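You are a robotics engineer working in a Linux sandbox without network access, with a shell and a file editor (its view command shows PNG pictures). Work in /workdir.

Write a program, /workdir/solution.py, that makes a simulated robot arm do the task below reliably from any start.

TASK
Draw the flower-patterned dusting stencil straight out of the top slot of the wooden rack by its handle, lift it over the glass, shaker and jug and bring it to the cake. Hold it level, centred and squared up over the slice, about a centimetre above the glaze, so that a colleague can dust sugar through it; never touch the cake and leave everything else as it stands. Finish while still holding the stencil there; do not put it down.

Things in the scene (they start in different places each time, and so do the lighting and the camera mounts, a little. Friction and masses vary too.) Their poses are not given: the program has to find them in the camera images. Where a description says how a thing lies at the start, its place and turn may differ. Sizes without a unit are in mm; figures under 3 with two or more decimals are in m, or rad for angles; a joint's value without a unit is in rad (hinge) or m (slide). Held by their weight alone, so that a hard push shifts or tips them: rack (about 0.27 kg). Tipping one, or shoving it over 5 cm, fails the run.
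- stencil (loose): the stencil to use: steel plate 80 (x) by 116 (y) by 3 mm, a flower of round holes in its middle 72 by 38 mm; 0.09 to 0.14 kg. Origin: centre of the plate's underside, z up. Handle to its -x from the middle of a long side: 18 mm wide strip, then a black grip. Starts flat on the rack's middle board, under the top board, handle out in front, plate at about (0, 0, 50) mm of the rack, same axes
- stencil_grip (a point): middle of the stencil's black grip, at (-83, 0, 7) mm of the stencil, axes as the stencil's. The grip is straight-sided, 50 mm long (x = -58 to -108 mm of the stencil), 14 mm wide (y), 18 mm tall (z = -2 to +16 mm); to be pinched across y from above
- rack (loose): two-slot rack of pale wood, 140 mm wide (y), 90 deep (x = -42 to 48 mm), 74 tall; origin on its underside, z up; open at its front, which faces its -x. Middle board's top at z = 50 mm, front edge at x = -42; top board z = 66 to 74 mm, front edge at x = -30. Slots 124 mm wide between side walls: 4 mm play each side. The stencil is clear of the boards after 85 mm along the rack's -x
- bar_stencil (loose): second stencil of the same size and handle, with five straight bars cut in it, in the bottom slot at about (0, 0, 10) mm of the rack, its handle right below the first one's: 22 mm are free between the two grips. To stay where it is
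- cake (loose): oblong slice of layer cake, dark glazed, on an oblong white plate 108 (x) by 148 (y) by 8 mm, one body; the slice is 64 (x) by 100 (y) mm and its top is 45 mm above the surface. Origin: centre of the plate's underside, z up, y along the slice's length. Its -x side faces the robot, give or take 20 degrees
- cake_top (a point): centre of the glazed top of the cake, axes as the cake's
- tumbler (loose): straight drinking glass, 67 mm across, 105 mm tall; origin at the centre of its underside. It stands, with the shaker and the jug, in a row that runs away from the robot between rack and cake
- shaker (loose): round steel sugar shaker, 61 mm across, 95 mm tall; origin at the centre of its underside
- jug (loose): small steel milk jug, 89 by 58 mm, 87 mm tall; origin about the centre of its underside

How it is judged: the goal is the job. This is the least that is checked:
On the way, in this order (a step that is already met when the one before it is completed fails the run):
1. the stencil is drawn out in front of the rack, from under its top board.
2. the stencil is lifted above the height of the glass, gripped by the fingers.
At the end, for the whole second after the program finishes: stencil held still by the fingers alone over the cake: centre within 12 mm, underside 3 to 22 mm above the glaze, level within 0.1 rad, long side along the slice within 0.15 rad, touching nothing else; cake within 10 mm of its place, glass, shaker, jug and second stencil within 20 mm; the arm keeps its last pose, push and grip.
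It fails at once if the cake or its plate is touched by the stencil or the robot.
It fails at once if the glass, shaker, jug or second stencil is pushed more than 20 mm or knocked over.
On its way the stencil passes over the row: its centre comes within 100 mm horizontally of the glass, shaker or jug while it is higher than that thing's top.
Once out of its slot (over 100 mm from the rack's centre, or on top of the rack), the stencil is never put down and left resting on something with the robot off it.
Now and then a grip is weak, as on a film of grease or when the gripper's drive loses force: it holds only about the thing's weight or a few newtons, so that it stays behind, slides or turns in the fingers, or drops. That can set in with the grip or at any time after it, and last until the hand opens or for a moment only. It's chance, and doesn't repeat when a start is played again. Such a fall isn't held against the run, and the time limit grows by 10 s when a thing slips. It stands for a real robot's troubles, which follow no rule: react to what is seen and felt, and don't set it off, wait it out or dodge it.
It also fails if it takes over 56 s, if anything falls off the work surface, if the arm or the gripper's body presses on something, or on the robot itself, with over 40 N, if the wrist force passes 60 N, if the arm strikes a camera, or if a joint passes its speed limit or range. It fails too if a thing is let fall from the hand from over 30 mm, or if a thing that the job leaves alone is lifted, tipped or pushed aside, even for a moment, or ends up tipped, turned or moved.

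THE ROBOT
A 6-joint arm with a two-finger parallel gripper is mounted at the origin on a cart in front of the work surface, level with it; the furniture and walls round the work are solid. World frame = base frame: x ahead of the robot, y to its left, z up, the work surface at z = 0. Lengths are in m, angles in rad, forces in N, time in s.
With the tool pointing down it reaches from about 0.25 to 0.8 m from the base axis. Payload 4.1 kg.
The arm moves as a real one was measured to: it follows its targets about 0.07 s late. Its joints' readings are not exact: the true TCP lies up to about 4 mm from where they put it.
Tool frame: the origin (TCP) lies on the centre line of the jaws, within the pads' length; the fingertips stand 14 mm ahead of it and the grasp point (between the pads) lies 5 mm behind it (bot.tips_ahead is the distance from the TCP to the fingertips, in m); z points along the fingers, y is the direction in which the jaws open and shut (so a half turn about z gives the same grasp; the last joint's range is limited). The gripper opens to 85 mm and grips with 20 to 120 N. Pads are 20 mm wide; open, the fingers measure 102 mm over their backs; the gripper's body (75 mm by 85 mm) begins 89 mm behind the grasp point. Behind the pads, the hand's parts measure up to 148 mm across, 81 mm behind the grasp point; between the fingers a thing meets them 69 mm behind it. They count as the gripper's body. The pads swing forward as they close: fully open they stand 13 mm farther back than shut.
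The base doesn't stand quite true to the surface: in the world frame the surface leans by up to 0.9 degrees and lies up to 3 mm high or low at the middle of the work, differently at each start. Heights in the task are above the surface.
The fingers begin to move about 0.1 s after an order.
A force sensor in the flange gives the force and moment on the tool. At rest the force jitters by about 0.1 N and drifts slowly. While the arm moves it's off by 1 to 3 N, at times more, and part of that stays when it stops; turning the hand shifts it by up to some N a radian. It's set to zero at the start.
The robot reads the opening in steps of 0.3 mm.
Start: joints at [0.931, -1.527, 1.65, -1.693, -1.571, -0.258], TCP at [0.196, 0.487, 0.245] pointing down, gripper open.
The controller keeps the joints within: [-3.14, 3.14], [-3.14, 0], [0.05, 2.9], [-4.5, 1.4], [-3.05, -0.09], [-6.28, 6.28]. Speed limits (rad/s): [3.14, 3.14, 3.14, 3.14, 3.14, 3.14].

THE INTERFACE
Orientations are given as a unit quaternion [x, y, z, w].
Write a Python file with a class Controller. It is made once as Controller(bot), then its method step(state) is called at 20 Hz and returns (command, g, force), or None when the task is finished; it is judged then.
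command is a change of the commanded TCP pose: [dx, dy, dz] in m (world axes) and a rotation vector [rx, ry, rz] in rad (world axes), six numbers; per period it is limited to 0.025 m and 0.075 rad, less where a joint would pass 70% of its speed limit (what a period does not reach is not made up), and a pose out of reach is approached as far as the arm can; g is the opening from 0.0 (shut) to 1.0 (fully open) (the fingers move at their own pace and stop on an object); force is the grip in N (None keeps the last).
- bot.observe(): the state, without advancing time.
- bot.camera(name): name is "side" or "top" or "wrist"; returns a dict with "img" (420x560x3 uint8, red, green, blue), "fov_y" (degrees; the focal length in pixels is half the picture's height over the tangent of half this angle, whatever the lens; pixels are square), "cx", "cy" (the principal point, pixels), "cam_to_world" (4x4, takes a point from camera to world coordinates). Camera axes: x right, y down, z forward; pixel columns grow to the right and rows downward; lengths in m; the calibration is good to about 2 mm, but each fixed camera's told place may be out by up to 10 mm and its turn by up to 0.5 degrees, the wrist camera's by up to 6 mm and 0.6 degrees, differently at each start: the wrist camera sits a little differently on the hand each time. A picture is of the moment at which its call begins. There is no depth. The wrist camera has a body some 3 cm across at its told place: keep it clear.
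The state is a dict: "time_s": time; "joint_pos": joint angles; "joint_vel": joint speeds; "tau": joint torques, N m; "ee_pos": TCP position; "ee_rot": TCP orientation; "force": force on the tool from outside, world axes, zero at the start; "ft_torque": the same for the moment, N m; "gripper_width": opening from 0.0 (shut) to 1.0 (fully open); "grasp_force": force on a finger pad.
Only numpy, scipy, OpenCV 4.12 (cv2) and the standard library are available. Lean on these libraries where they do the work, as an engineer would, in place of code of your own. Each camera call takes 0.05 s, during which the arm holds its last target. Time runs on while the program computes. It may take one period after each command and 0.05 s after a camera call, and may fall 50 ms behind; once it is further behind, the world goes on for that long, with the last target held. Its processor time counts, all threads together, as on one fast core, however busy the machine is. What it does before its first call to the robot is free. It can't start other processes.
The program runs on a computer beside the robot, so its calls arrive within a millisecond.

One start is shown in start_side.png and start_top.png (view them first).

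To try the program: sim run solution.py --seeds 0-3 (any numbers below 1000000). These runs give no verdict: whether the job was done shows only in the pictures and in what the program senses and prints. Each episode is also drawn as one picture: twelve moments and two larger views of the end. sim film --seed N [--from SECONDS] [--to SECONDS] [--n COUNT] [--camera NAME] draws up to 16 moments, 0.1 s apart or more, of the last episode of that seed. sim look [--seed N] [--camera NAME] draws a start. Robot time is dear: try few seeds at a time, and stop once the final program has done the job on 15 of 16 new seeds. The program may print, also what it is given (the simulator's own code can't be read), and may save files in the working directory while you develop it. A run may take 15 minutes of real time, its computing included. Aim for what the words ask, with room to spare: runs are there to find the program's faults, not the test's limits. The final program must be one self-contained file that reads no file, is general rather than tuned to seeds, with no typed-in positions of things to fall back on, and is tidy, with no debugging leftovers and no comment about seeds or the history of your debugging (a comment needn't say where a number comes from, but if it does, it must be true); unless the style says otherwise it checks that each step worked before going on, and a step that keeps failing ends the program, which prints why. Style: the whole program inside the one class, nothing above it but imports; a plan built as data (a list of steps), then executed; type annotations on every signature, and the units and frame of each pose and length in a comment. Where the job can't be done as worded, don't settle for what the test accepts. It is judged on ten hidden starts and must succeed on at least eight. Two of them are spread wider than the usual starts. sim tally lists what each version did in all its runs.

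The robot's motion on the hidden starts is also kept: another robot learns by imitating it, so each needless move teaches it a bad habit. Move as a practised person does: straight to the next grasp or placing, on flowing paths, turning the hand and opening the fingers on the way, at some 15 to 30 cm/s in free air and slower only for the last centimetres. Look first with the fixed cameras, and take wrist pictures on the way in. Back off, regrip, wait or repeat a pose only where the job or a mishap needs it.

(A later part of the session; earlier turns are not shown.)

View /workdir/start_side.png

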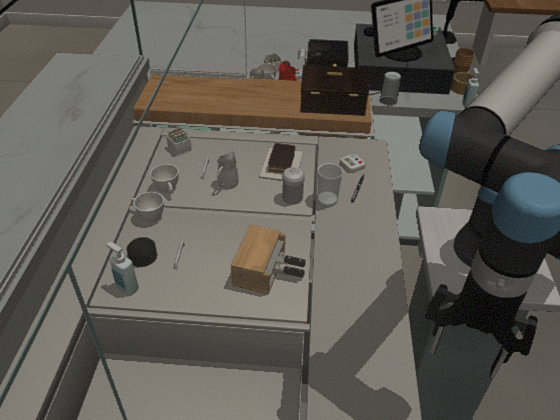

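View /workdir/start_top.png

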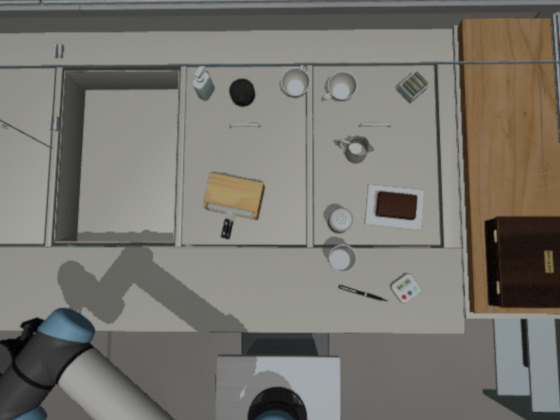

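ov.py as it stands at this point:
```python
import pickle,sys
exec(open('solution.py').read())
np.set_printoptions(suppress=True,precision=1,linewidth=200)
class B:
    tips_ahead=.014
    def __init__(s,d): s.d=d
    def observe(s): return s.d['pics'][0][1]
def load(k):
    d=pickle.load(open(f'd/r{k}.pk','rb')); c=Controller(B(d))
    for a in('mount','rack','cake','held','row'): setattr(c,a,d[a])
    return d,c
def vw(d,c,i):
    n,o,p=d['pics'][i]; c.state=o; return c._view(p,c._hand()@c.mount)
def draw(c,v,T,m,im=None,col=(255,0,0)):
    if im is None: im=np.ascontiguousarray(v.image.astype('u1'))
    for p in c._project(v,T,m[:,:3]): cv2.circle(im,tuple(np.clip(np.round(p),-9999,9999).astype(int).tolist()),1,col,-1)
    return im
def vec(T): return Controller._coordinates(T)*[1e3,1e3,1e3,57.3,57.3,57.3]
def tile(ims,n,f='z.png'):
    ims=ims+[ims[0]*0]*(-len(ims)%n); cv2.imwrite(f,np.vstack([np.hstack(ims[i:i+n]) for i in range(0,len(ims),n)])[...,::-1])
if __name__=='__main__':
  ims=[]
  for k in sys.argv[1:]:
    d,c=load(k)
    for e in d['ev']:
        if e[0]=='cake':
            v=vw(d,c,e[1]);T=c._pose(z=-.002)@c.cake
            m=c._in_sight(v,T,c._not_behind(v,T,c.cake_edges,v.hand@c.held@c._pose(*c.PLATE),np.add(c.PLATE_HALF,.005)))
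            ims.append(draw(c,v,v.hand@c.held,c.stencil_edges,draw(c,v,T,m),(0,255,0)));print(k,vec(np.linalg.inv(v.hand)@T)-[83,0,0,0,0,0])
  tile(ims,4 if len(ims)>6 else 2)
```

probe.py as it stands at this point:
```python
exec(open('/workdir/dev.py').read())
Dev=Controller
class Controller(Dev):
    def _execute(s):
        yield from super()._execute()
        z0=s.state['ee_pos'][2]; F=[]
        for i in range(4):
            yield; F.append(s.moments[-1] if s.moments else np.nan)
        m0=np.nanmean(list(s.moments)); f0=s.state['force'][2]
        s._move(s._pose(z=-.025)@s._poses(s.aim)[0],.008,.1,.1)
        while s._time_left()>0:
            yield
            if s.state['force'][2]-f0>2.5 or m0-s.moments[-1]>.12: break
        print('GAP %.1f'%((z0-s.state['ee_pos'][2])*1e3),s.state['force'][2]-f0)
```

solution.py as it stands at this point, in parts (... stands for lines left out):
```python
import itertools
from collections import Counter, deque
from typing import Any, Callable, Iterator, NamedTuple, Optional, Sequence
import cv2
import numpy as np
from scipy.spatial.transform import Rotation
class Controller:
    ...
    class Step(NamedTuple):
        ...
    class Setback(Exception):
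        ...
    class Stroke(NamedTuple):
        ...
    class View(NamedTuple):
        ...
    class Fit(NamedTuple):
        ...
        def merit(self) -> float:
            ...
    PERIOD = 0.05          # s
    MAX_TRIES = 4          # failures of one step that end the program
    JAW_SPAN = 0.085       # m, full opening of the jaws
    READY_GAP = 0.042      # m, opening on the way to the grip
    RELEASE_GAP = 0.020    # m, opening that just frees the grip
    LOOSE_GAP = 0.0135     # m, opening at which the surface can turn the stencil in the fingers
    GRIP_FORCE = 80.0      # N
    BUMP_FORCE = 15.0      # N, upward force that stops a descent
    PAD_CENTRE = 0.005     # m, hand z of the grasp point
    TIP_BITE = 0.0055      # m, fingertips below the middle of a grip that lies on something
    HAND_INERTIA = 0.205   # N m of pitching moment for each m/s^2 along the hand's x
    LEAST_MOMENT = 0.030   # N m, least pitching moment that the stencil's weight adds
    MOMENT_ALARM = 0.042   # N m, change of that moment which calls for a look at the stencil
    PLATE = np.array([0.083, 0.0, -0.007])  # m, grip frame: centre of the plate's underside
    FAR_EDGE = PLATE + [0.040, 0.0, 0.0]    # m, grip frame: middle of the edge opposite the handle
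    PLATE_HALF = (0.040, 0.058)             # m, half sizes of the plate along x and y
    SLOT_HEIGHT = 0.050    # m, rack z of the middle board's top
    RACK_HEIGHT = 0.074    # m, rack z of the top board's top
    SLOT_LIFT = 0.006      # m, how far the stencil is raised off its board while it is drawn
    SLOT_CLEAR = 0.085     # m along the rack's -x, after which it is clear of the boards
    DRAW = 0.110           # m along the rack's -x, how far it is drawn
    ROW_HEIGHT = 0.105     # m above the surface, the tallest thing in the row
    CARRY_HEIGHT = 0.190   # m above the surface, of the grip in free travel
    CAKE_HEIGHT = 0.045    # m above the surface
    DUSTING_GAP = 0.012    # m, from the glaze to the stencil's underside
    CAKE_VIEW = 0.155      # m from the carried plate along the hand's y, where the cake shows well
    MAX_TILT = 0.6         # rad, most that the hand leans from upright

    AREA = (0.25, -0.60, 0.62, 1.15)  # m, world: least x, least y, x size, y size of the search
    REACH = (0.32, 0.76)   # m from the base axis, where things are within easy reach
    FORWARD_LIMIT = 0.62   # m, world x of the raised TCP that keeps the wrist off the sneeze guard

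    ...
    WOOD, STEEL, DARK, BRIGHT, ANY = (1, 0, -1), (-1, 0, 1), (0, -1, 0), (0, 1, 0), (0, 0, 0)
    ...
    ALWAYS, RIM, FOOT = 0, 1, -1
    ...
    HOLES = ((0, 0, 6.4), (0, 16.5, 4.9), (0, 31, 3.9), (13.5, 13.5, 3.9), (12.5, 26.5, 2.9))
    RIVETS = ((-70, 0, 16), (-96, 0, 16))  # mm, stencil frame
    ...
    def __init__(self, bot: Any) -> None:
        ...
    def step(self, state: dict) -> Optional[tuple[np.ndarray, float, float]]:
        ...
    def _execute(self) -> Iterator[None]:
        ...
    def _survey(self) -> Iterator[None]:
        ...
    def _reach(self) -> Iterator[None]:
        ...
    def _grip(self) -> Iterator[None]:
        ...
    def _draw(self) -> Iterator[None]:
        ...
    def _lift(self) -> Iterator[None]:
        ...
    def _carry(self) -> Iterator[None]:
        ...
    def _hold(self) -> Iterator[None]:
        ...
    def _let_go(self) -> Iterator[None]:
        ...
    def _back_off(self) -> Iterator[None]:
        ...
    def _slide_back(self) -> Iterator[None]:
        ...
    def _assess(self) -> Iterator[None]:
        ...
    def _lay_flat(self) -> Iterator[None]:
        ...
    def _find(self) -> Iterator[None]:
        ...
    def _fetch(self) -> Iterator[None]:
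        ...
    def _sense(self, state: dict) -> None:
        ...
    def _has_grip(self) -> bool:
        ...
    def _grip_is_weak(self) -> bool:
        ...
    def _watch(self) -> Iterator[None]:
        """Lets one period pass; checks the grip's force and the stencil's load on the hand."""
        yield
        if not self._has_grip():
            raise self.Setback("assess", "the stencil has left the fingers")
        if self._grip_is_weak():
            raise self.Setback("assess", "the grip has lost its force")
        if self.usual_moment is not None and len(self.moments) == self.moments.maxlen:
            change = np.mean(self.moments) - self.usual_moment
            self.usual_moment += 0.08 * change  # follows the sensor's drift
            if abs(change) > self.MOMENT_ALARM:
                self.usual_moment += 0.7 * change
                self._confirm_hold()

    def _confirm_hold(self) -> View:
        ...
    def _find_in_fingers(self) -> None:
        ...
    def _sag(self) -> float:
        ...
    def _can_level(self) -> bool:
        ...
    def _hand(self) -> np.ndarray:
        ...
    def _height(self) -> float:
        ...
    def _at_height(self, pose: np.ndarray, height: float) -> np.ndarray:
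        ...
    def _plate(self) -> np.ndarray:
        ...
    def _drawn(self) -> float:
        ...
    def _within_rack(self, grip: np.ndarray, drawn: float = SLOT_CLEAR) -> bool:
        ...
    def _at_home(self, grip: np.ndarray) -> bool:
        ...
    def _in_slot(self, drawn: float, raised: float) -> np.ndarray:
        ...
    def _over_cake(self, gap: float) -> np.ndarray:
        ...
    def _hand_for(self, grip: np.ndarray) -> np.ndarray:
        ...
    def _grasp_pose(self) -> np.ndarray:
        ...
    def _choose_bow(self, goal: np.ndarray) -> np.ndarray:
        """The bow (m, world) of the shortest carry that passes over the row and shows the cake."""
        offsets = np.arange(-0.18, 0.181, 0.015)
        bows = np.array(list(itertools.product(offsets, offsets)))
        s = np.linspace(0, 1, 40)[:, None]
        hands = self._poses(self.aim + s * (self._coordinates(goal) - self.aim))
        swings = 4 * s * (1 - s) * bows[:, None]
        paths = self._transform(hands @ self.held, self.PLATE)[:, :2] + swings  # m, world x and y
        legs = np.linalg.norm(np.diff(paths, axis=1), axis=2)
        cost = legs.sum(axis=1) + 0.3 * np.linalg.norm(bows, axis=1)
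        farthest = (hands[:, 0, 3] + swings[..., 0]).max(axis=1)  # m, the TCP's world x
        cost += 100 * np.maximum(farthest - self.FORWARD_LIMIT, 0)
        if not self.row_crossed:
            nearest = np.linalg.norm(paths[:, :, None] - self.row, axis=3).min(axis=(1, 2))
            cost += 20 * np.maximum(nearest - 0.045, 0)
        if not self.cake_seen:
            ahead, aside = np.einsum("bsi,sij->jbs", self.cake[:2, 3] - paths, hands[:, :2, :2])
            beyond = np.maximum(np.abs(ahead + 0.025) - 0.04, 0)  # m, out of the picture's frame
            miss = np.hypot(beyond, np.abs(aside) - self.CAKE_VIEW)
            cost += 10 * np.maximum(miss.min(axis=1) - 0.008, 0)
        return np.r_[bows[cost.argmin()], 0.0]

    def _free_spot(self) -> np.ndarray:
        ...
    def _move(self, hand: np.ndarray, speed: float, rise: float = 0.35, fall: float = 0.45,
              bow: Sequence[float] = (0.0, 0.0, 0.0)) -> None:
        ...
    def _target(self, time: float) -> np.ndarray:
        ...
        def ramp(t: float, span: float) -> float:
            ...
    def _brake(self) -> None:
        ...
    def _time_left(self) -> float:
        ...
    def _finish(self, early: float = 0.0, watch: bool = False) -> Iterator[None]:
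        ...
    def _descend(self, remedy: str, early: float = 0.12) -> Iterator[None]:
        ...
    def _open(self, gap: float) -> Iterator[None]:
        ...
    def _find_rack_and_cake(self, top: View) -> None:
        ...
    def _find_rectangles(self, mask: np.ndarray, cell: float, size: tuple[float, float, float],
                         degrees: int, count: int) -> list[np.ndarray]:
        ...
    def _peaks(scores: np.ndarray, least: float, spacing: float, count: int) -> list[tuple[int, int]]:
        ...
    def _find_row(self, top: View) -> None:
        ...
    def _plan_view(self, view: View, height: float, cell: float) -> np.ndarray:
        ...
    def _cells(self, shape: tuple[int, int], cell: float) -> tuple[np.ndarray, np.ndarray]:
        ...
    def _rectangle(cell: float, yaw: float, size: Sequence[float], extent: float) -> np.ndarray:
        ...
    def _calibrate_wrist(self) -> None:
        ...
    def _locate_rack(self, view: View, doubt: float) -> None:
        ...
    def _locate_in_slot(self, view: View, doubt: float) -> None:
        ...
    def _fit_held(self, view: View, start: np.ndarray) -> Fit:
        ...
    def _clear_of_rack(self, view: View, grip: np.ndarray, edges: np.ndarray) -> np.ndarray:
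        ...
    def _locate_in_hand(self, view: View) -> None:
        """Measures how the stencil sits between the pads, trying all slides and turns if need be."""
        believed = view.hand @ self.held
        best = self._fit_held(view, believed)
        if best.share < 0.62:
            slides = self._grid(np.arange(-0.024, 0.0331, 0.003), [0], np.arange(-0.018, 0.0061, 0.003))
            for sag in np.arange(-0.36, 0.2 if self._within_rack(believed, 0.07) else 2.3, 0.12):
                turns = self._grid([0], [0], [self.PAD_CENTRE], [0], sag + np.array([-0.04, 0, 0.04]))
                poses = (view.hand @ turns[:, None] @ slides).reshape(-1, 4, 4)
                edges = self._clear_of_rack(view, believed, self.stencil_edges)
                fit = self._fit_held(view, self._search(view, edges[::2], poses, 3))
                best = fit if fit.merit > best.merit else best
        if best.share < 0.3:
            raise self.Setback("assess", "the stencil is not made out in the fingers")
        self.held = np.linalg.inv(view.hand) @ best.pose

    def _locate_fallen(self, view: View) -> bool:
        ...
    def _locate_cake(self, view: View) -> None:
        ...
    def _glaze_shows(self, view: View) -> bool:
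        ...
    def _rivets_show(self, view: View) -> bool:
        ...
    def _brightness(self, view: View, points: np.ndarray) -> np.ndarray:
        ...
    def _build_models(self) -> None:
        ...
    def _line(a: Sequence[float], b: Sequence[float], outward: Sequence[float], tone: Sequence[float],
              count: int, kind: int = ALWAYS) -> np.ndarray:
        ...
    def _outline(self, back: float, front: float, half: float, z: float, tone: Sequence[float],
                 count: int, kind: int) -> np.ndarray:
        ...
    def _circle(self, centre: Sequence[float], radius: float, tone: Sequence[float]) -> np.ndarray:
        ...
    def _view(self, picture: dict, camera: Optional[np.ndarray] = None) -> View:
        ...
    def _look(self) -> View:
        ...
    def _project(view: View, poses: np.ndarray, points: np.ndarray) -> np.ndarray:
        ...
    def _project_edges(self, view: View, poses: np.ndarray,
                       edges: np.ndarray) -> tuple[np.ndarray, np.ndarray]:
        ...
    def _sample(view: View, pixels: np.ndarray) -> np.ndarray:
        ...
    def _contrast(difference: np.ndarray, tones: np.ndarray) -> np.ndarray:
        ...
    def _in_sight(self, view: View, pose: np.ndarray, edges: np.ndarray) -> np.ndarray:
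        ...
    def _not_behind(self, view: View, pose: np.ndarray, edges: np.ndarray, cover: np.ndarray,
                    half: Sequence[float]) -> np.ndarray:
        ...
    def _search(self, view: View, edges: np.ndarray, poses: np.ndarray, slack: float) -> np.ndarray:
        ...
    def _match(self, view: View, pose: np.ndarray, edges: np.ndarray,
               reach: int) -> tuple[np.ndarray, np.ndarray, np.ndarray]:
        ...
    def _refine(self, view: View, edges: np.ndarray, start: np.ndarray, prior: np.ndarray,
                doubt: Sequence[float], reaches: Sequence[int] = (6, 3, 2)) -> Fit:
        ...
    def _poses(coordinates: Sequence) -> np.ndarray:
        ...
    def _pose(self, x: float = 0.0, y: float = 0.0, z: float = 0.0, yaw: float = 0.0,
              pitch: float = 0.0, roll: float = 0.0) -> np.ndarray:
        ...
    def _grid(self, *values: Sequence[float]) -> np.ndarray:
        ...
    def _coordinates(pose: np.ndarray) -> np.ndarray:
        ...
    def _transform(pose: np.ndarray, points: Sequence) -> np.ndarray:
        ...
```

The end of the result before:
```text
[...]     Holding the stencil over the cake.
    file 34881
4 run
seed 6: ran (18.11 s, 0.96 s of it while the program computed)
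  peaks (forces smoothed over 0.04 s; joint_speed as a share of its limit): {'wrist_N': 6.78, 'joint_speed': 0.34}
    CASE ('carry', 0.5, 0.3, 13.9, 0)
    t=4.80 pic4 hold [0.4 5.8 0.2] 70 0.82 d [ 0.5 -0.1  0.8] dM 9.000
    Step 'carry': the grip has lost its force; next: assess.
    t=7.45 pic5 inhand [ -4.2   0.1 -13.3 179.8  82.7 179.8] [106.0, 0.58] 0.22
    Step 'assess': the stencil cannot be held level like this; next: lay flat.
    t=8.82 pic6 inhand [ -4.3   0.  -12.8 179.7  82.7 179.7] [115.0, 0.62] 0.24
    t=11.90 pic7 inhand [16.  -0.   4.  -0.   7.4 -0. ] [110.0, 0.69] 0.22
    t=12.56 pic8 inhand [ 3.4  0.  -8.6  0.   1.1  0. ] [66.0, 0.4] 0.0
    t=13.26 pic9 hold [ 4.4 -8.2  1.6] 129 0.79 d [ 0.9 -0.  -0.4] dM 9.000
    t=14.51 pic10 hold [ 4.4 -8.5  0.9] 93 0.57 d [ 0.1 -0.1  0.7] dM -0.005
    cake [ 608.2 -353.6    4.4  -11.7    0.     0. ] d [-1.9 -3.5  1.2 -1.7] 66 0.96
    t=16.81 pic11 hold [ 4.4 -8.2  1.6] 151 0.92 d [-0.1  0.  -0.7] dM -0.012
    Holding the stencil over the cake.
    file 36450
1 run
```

```bash
cd /workdir; cat > e8.py <<'E'
exec(open('ed.py').read())
rep('''        best = self._fit_held(view, believed)
        if best.share < 0.62:''','''        on_board = self._within_rack(believed, 0.07)
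        best = self._fit_held(view, believed)
        if best.share < 0.62:''')
rep("0.2 if self._within_rack(believed, 0.07) else 2.3","0.2 if on_board else 2.3")
rep('self.Setback("assess", "the stencil is not made out in the fingers")','self.Setback("fetch" if on_board else "assess", "the stencil is not made out in the hand")')
rep("+= 0.08 * change","+= 0.15 * change")
save()
E
python3 e8.py; sed -i 's/m0=np.nanmean(list(s.moments)); //; s/ or m0-s.moments\[-1\]>.12//' probe.py; sim run probe.py --seeds 40-47 | grep -v -e drawn -e printed -e Holding -e peaks -e file
```

```text
seed 40: ran (13.64 s, 0.14 s of it while the program computed)
    t=6.09 pic4 hold [ 0.3  7.3 -0.2] 76 0.96 d [ 0.4 -0.3  2.8] dM 9.000
    rack [ 637.2 -330.6    2.   -17.7] row 3 bow [0. 0. 0.]
    t=8.59 pic5 hold [0.6 8.1 0.6] 104 0.63 d [ 0.1 -0.1 -0.3] dM 0.003
    cake [581.   97.9  -0.9 -32.5   0.   -0. ] d [ 3.9 12.5 -2.8  2.5] 71 0.9
    t=10.89 pic6 hold [0.5 8.  0.8] 155 0.93 d [-0.1  0.1 -0.4] dM 0.005
    GAP 9.0 4.317627380222053
seed 41: ran (14.89 s, 0.14 s of it while the program computed)
    Step 'draw': the grip has lost its force; next: assess.
    t=4.39 pic4 inhand [0.5 0.1 5.1 0.2 0.8 0. ] [28.0, 0.82] 0.0
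    Step 'assess': the stencil still lies over its board; next: slide back.
    t=6.49 pic6 hold [ 0.6  5.6 -0.4] 67 0.85 d [ 0.8 -0.1  1.4] dM 9.000
    rack [559.  169.3   0.2  13. ] row 3 bow [45.  0.  0.]
    t=9.34 pic7 hold [ 0.6  5.7 -0.3] 114 0.7 d [ 0.1 -0.1 -0. ] dM -0.004
    cake [ 645.4 -286.2    8.4   -6.9    0.    -0. ] d [ 2.4 -7.5  8.2 -1.9] 29 0.67
    t=9.44 pic8 hold [ 0.7  5.9 -0.1] 118 0.72 d [ 0.   0.1 -0.1] dM 9.000
    cake [ 645.3 -286.1    8.4   -6.9   -0.    -0. ] d [ 2.3 -7.4  8.2 -1.9] 40 0.78
    t=11.74 pic9 hold [0.8 6.  0.3] 157 0.96 d [ 0.1  0.1 -0.4] dM -0.005
    GAP 12.0 4.173806642711389
seed 42: ran (12.84 s, 0.14 s of it while the program computed)
    t=4.79 pic4 hold [-0.3  4.4 -1.3] 69 0.87 d [-0.1  0.1  1.4] dM 9.000
    rack [665.5 187.2   7.2   8. ] row 3 bow [30.  0.  0.]
    t=7.54 pic5 hold [-0.2  5.  -0.7] 89 0.54 d [ 0.   0.1 -0.3] dM 0.003
    cake [ 556.8 -283.6    3.1   10.3   -0.     0. ] d [ 3.3 -6.7 -4.1  0.3] 61 0.79
    t=9.79 pic6 hold [-0.2  4.7 -0.7] 151 0.91 d [ 0.  -0.  -0.2] dM -0.001
    GAP 11.3 5.765286677573928
seed 43: ran (12.78 s, 0.13 s of it while the program computed)
    t=4.38 pic4 hold [-0.3  5.5 -0.8] 60 0.76 d [-0.  -0.3  1.9] dM 9.000
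    rack [525.4 197.8   2.   13.2] row 3 bow [45.  0.  0.]
    t=7.48 pic5 hold [-0.2  5.7 -0.8] 108 0.66 d [ 0.1 -0.1  0.1] dM -0.003
    cake [ 637.9 -304.3    5.8   -1.8   -0.    -0. ] d [ 0.5 -6.1  3.8 -1.8] 49 0.89
    t=9.83 pic6 hold [-0.2  5.9 -0.3] 152 0.93 d [-0.1  0.3 -0.5] dM -0.001
    GAP 10.5 2.7580536361506787
seed 44: ran (12.58 s, 0.13 s of it while the program computed)
    t=5.08 pic4 hold [ 1.2  7.  -0.1] 66 0.84 d [1.3 0.4 2.4] dM 9.000
    t=5.53 pic5 hold [1.4 7.8 0.5] 142 0.87 d [ 0.1  0.  -0. ] dM -0.014
    t=5.98 pic6 hold [1.2 7.6 0.6] 103 0.63 d [-0.2 -0.1 -0.4] dM 0.010
    rack [603.7  19.8  -2.1  18.6] row 3 bow [15.  0.  0.]
    t=7.33 pic7 hold [ 1.1  6.9 -0.2] 91 0.55 d [-0.  -0.2  0.5] dM 0.001
    cake [ 555.3 -344.1    4.4  -25.     0.    -0. ] d [-0.4 -3.9  6.4  0. ] 51 0.93
    t=9.48 pic8 hold [1.4 7.7 0.4] 144 0.88 d [ 0.3  0.2 -0.2] dM -0.001
    GAP 11.7 2.5303656480748433
seed 45: ran (13.72 s, 0.12 s of it while the program computed)
    t=4.77 pic4 hold [ 0.3  5.4 -0.1] 66 0.84 d [0.4 0.1 0.8] dM 9.000
    rack [565.1 105.3   3.4  12.5] row 3 bow [ 75. -45.   0.]
    t=7.42 pic5 hold [0.7 6.1 0.2] 87 0.52 d [0.3 0.  0.2] dM 0.002
    cake [ 664.8 -269.8    5.9   -1.2   -0.     0. ] d [ 3.6 -3.1  2.5 -1.2] 58 0.91
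    t=10.42 pic6 hold [0.7 6.5 0.8] 158 0.95 d [-0.1  0.1 -0.5] dM -0.002
    GAP 13.3 3.19442430122388
seed 46: ran (12.94 s, 0.14 s of it while the program computed)
    t=4.79 pic4 hold [-0.5  4.8 -1.5] 58 0.74 d [-0.2  0.   2.1] dM 9.000
    rack [656.6 168.3   0.2   4.7] row 3 bow [-15.  15.   0.]
    t=8.04 pic5 hold [-0.5  5.  -1.8] 97 0.59 d [0.1 0.3 0.6] dM -0.002
    cake [ 649.6 -356.2    4.6   10.9   -0.     0. ] d [ 1.  -8.6  4.4  0.9] 52 0.93
    t=10.29 pic6 hold [-0.5  4.8 -0.8] 150 0.91 d [-0.2 -0.2 -1.5] dM 0.003
    GAP 8.1 2.8079209161926153
seed 47: ran (13.44 s, 0.14 s of it while the program computed)
    t=4.54 pic4 hold [ 0.4  6.9 -0.8] 73 0.86 d [0.7 0.1 3.3] dM 9.000
    rack [636.9 223.6  -3.8 -15.8] row 3 bow [0. 0. 0.]
    t=7.99 pic5 hold [ 0.6  7.5 -0.2] 129 0.79 d [ 0.1  0.2 -0.3] dM -0.012
    cake [ 650.5 -340.5    2.4   14.5    0.    -0. ] d [ 1.5 -4.1  6.2 -0.5] 65 0.97
    t=10.29 pic6 hold [0.6 7.7 0.2] 159 0.97 d [-0.1 -0.  -0.4] dM 0.008
    GAP 12.1 2.6624592154882696
8 run
```

```bash
cd /workdir; python3 - <<'E'
from ov import *
import glob,os
ims=[]
for f in sorted(glob.glob('d/r*.pk'),key=os.path.getmtime)[-8:]:
    d,c=load(f[3:-3]); e=[e for e in d['ev'] if e[0]=='cake'][0]; v=vw(d,c,e[1]);T=c.cake
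    m=np.vstack([c.slice_edges,c._not_behind(v,T,c.dish_edges,T@c._pose(z=.045),(.039,.057))])
    m=c._in_sight(v,T,c._not_behind(v,T,m,v.hand@c.held@c._pose(*c.PLATE),np.add(c.PLATE_HALF,.005)))
    ims.append(draw(c,v,T,m)[:220]);print(vec(np.linalg.inv(v.hand)@T)-[83,0,0,0,0,0],len(m))
tile(ims,2)
E
```

View /workdir/z.png

```text
[ -46.  -153.  -188.8    1.    -1.3   -0. ] 79
[  20.8 -154.6 -178.9   -6.    -0.9    0.1] 59
[  25.6 -157.4 -175.3   -8.3   -0.4    0. ] 46
[ -59.2  160.1 -185.4   -4.6   -0.2    0. ] 81
[  23.1 -152.7 -181.6   -8.    -0.2    0. ] 67
[  19.6 -153.2 -178.1    2.3   -1.5   -0.1] 60
[  17.7 -150.3 -176.5  -19.7    0.5   -0.2] 57
[  13.7 -158.9 -175.3    7.6   -0.8   -0.1] 69
```

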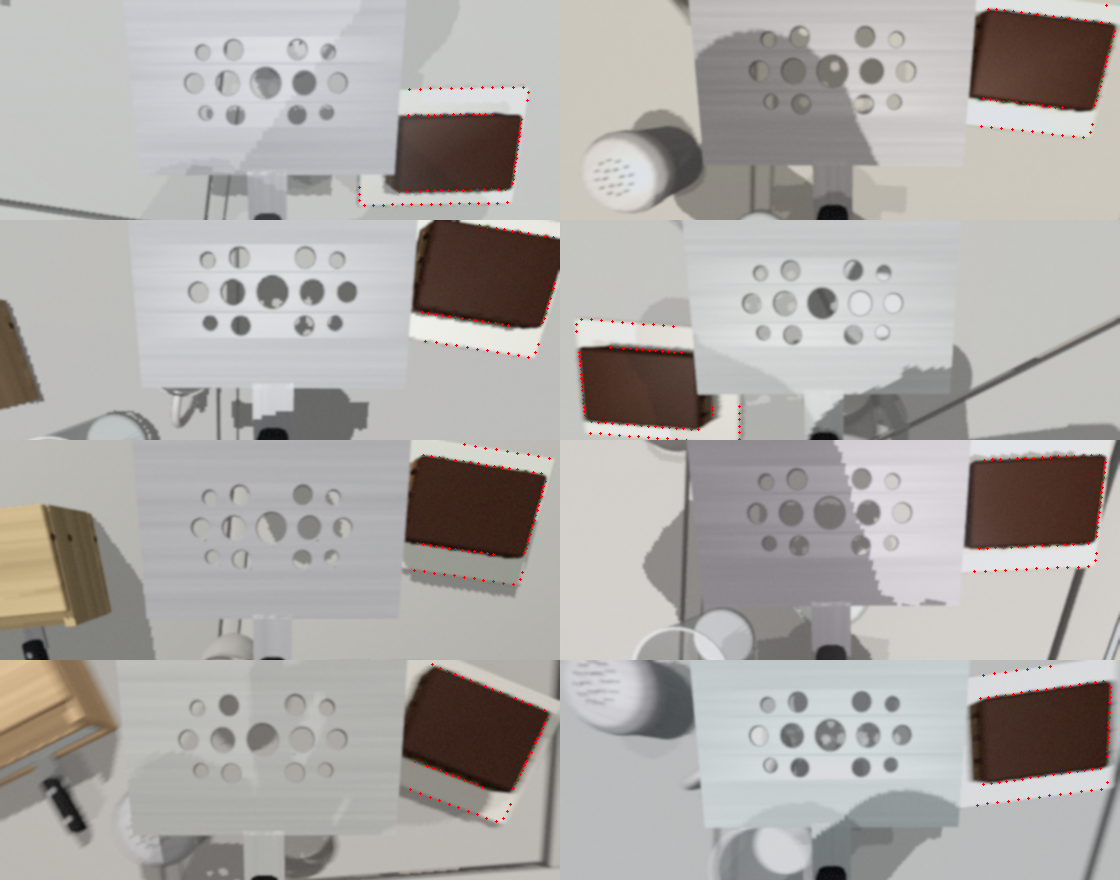

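```bash
cd /workdir; sed -i 's/CAKE_VIEW = 0.155 /CAKE_VIEW = 0.148 /; s/np.abs(ahead + 0.025) - 0.04, 0)/np.abs(ahead + 0.03) - 0.035, 0)/' solution.py; sim run solution.py --seeds 100-107; sim run solution.py --seeds 108-115
```

```text
seed 100: ran (11.28 s, 0.13 s of it while the program computed)
  peaks (forces smoothed over 0.04 s; joint_speed as a share of its limit): {'wrist_N': 3.72, 'joint_speed': 0.32}
  printed:
    Holding the stencil over the cake.
seed 101: ran (12.9 s, 0.15 s of it while the program computed)
  peaks (forces smoothed over 0.04 s; joint_speed as a share of its limit): {'wrist_N': 3.51, 'joint_speed': 0.26}
  printed:
    Holding the stencil over the cake.
seed 102: ran (11.49 s, 0.14 s of it while the program computed)
  peaks (forces smoothed over 0.04 s; joint_speed as a share of its limit): {'wrist_N': 3.67, 'joint_speed': 0.23}
  printed:
    Holding the stencil over the cake.
seed 103: ran (12.69 s, 0.14 s of it while the program computed)
  peaks (forces smoothed over 0.04 s; joint_speed as a share of its limit): {'wrist_N': 3.25, 'joint_speed': 0.25}
  printed:
    Holding the stencil over the cake.
seed 104: ran (10.97 s, 0.12 s of it while the program computed)
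  peaks (forces smoothed over 0.04 s; joint_speed as a share of its limit): {'wrist_N': 3.82, 'joint_speed': 0.25}
  printed:
    Holding the stencil over the cake.
seed 105: ran (10.99 s, 0.14 s of it while the program computed)
  peaks (forces smoothed over 0.04 s; joint_speed as a share of its limit): {'wrist_N': 3.66, 'joint_speed': 0.19}
  printed:
    Holding the stencil over the cake.
seed 106: ran (11.73 s, 0.13 s of it while the program computed)
  peaks (forces smoothed over 0.04 s; joint_speed as a share of its limit): {'wrist_N': 3.32, 'joint_speed': 0.33}
  printed:
    Holding the stencil over the cake.
seed 107: ran (11.48 s, 0.13 s of it while the program computed)
  peaks (forces smoothed over 0.04 s; joint_speed as a share of its limit): {'wrist_N': 3.63, 'joint_speed': 0.2}
  printed:
    Holding the stencil over the cake.
seed 100 drawn, picture: /workdir/pics/film_101_100.png
seed 101 drawn, picture: /workdir/pics/film_101_101.png
seed 102 drawn, picture: /workdir/pics/film_101_102.png
seed 103 drawn, picture: /workdir/pics/film_101_103.png
seed 104 drawn, picture: /workdir/pics/film_101_104.png
seed 105 drawn, picture: /workdir/pics/film_101_105.png
seed 106 drawn, picture: /workdir/pics/film_101_106.png
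seed 107 drawn, picture: /workdir/pics/film_101_107.png
8 run
seed 108: ran (10.93 s, 0.13 s of it while the program computed)
  peaks (forces smoothed over 0.04 s; joint_speed as a share of its limit): {'wrist_N': 3.75, 'joint_speed': 0.34}
  printed:
    Holding the stencil over the cake.
seed 109: ran (13.88 s, 0.13 s of it while the program computed)
  peaks (forces smoothed over 0.04 s; joint_speed as a share of its limit): {'wrist_N': 3.44, 'joint_speed': 0.24}
  printed:
    Step 'draw': the grip has lost its force; next: assess.
    Step 'assess': the stencil still lies over its board; next: slide back.
    Holding the stencil over the cake.
seed 110: ran (12.59 s, 0.14 s of it while the program computed)
  peaks (forces smoothed over 0.04 s; joint_speed as a share of its limit): {'wrist_N': 3.72, 'joint_speed': 0.26}
  printed:
    Holding the stencil over the cake.
seed 111: ran (11.19 s, 0.14 s of it while the program computed)
  peaks (forces smoothed over 0.04 s; joint_speed as a share of its limit): {'wrist_N': 3.86, 'joint_speed': 0.24}
  printed:
    Holding the stencil over the cake.
seed 112: ran (12.14 s, 0.14 s of it while the program computed)
  peaks (forces smoothed over 0.04 s; joint_speed as a share of its limit): {'wrist_N': 3.0, 'joint_speed': 0.19}
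  printed:
    Holding the stencil over the cake.
seed 113: ran (11.8 s, 0.15 s of it while the program computed)
  peaks (forces smoothed over 0.04 s; joint_speed as a share of its limit): {'wrist_N': 3.03, 'joint_speed': 0.2}
  printed:
    Holding the stencil over the cake.
seed 114: ran (13.04 s, 0.14 s of it while the program computed)
  peaks (forces smoothed over 0.04 s; joint_speed as a share of its limit): {'wrist_N': 3.98, 'joint_speed': 0.26}
  printed:
    Holding the stencil over the cake.
seed 115: ran (14.08 s, 0.13 s of it while the program computed)
  peaks (forces smoothed over 0.04 s; joint_speed as a share of its limit): {'wrist_N': 2.71, 'joint_speed': 0.27}
  printed:
    Holding the stencil over the cake.
seed 108 drawn, picture: /workdir/pics/film_109_108.png
seed 109 drawn, picture: /workdir/pics/film_109_109.png
seed 110 drawn, picture: /workdir/pics/film_109_110.png
seed 111 drawn, picture: /workdir/pics/film_109_111.png
seed 112 drawn, picture: /workdir/pics/film_109_112.png
seed 113 drawn, picture: /workdir/pics/film_109_113.png
seed 114 drawn, picture: /workdir/pics/film_109_114.png
seed 115 drawn, picture: /workdir/pics/film_109_115.png
8 run
```

```bash
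cd /workdir; sim tally | tail -3; python3 - <<'E'
import cv2,glob,numpy as np,ast
ims=[]
for k in range(100,116):
    im=cv2.imread(glob.glob(f'pics/film_*_{k}.png')[0]); ims.append(np.hstack([cv2.resize(im[675:,:600],(300,225),interpolation=cv2.INTER_AREA),im[800:1025,760:1130]]))
cv2.imwrite('z.png',np.vstack([np.hstack(ims[i:i+3]+[ims[0]*0]*(3-len(ims[i:i+3]))) for i in range(0,16,3)]))
t=ast.parse(open('solution.py').read()); print([type(n).__name__ for n in t.body])
print([f.name for f in ast.walk(t) if isinstance(f,ast.FunctionDef) and (f.returns is None or any(a.annotation is None and a.arg!='self' for a in f.args.args))])
src=open('solution.py').read()
import re
print([n for n in set(re.findall(r'def (\w+)',src))|set(re.findall(r'^    ([A-Z_]+) =',src,re.M)) if len(re.findall(r'\b%s\b'%n,src))<2])
E
grep -n -i -e seed -e debug -e 'open(' solution.py; awk 'length>112' solution.py; sim film --seed 112 --from 3.5 --to 11.5 --n 16 --camera side
```

View /workdir/z.png

View /workdir/pics/film_109_109.png

```text
version 12, inj.py: 5 runs, on seeds 0-3,6; peak wrist force 7 N, highest fall 2 mm, largest shift of a thing to be left alone 0 mm
version 13, probe.py: 8 runs, on seeds 40-47; peak wrist force 6 N, highest fall 0 mm, largest shift of a thing to be left alone 20 mm
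version 14, solution.py as it stands: 16 runs, on seeds 100-115; peak wrist force 4 N, highest fall 0 mm, largest shift of a thing to be left alone 14 mm
['Import', 'ImportFrom', 'ImportFrom', 'Import', 'Import', 'ImportFrom', 'ClassDef']
[]
['__init__']
295:        yield from self._open(self.RELEASE_GAP)
308:        yield from self._open(self.READY_GAP)
372:        yield from self._open(self.READY_GAP)
600:    def _open(self, gap: float) -> Iterator[None]:
picture: /workdir/pics/part_3_112.png
```

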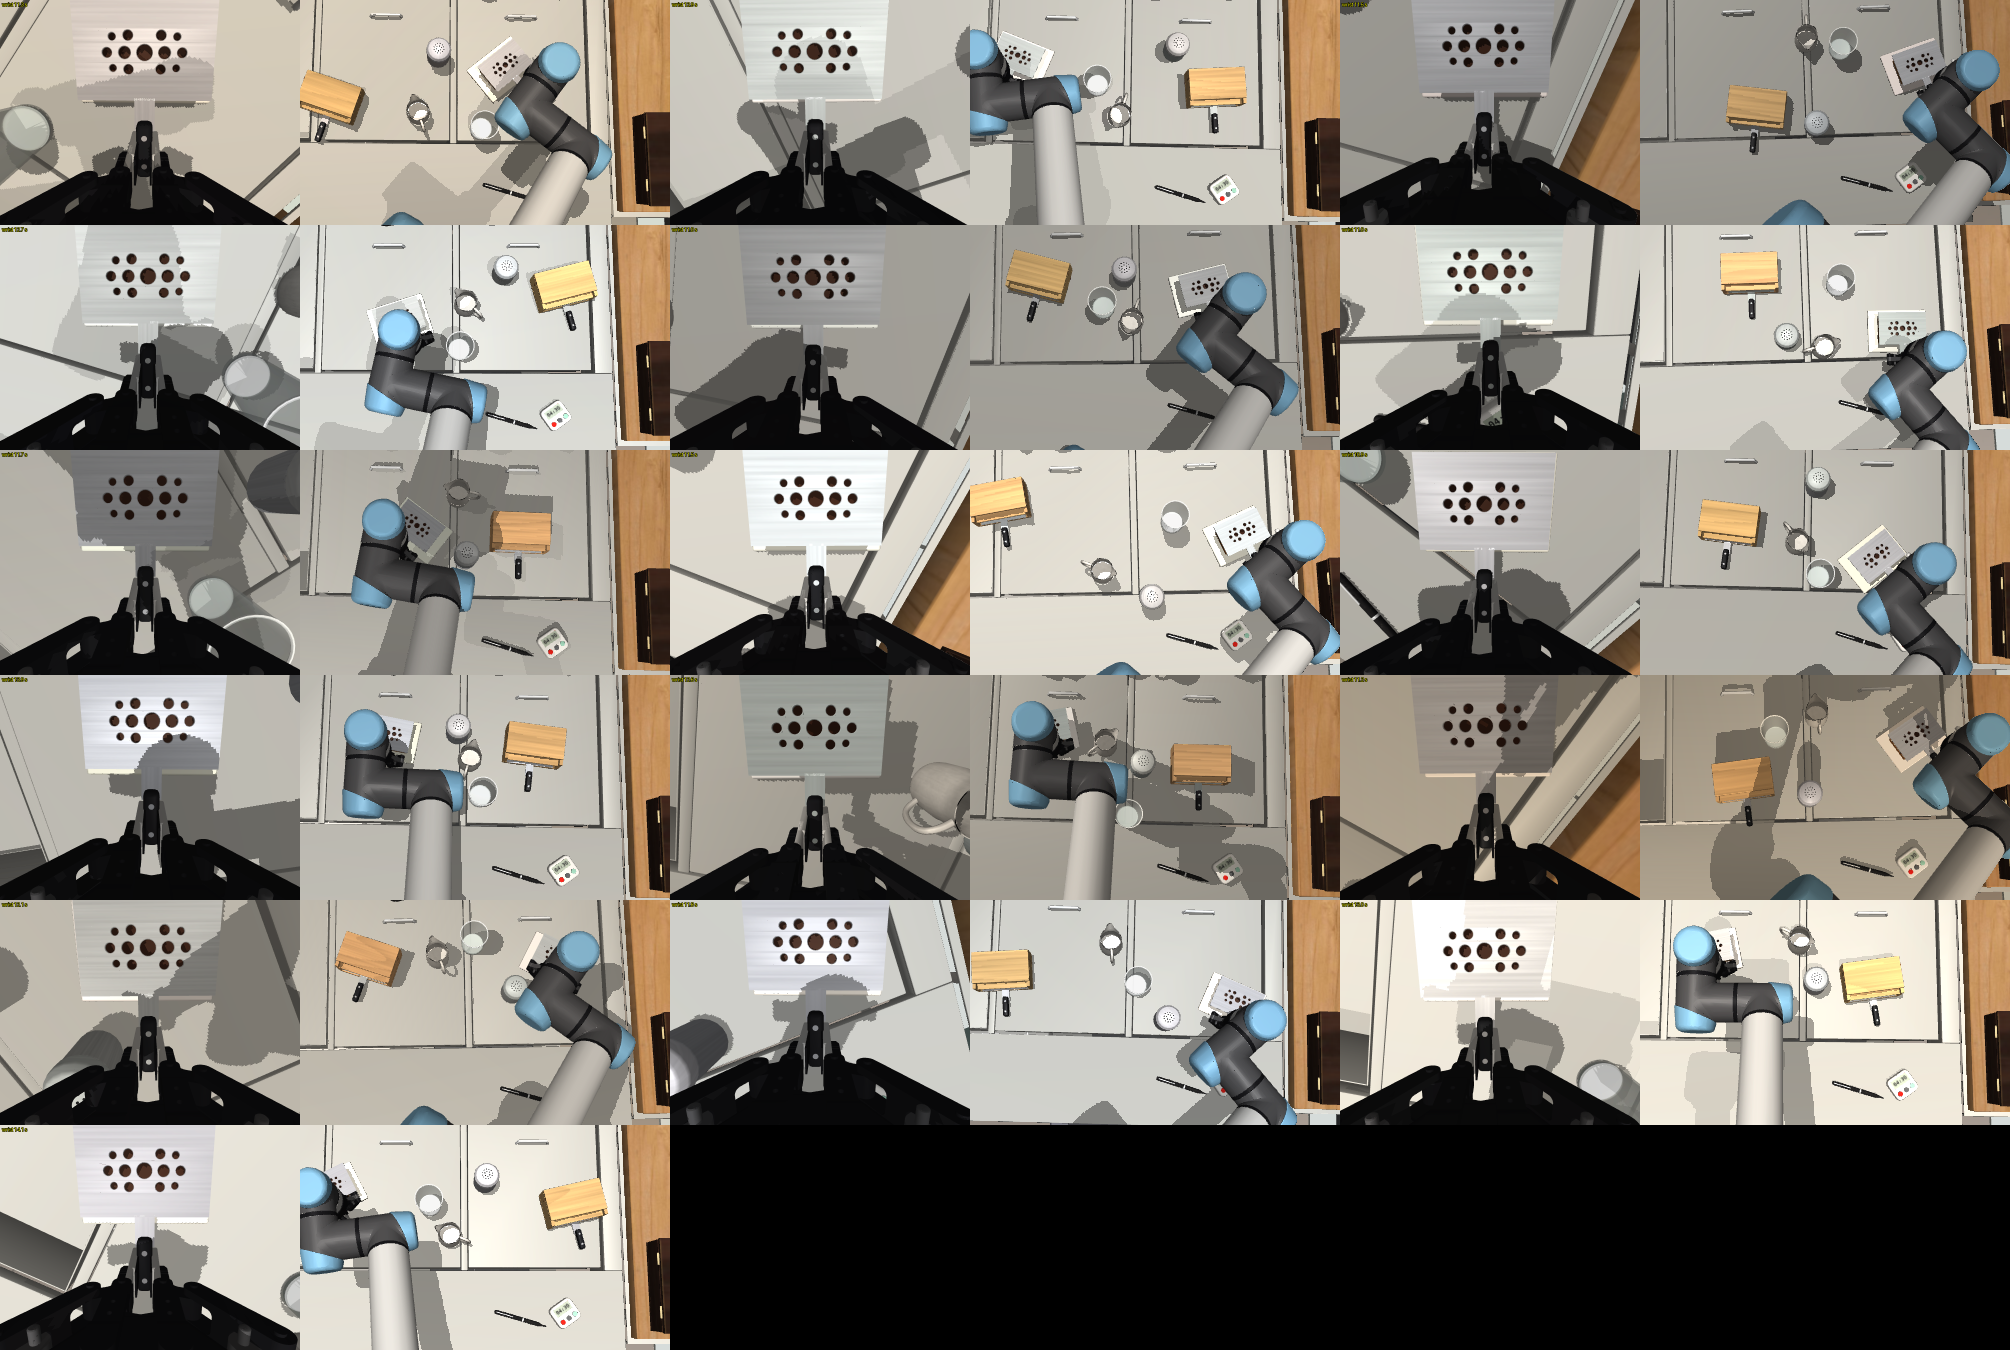

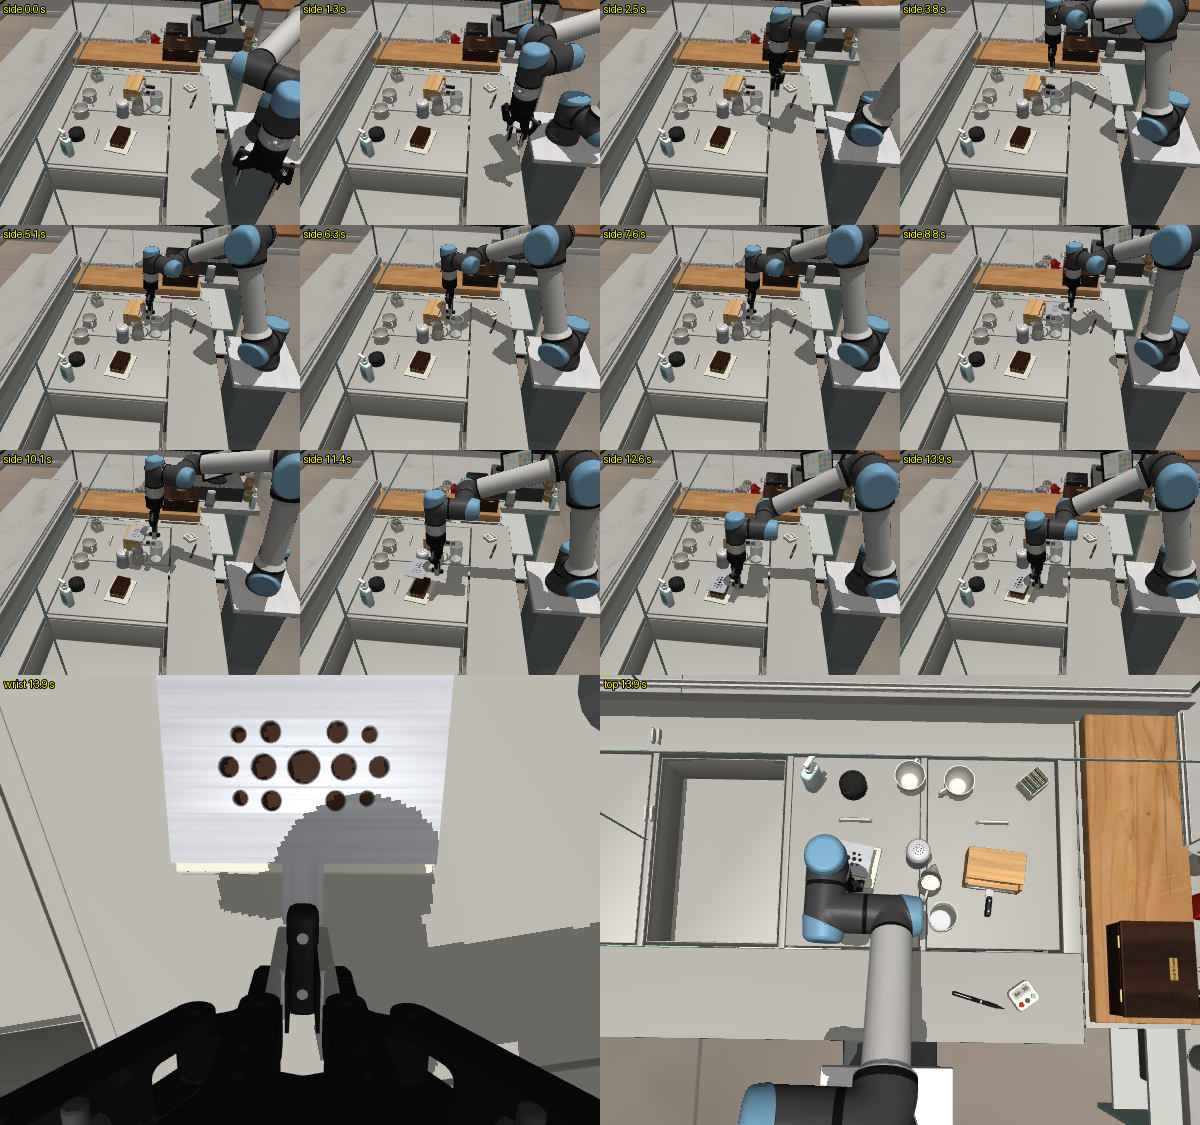

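```bash
cd /workdir; sim film --seed 44 --from 4.3 --to 6.9 --n 12 --camera wrist; sim film --seed 44 --from 0 --to 12 --n 12 --camera top;  ls -t pics | head -2; python3 - <<'E'
import cv2,glob,numpy as np
f=sorted(glob.glob('pics/part_*_44.png'));a=[cv2.imread(x) for x in f];cv2.imwrite('z.png',np.vstack(a))
E
```

View /workdir/z.png

```text
picture: /workdir/pics/part_4_44.png
picture: /workdir/pics/part_5_44.png
part_5_44.png
part_4_44.png
```

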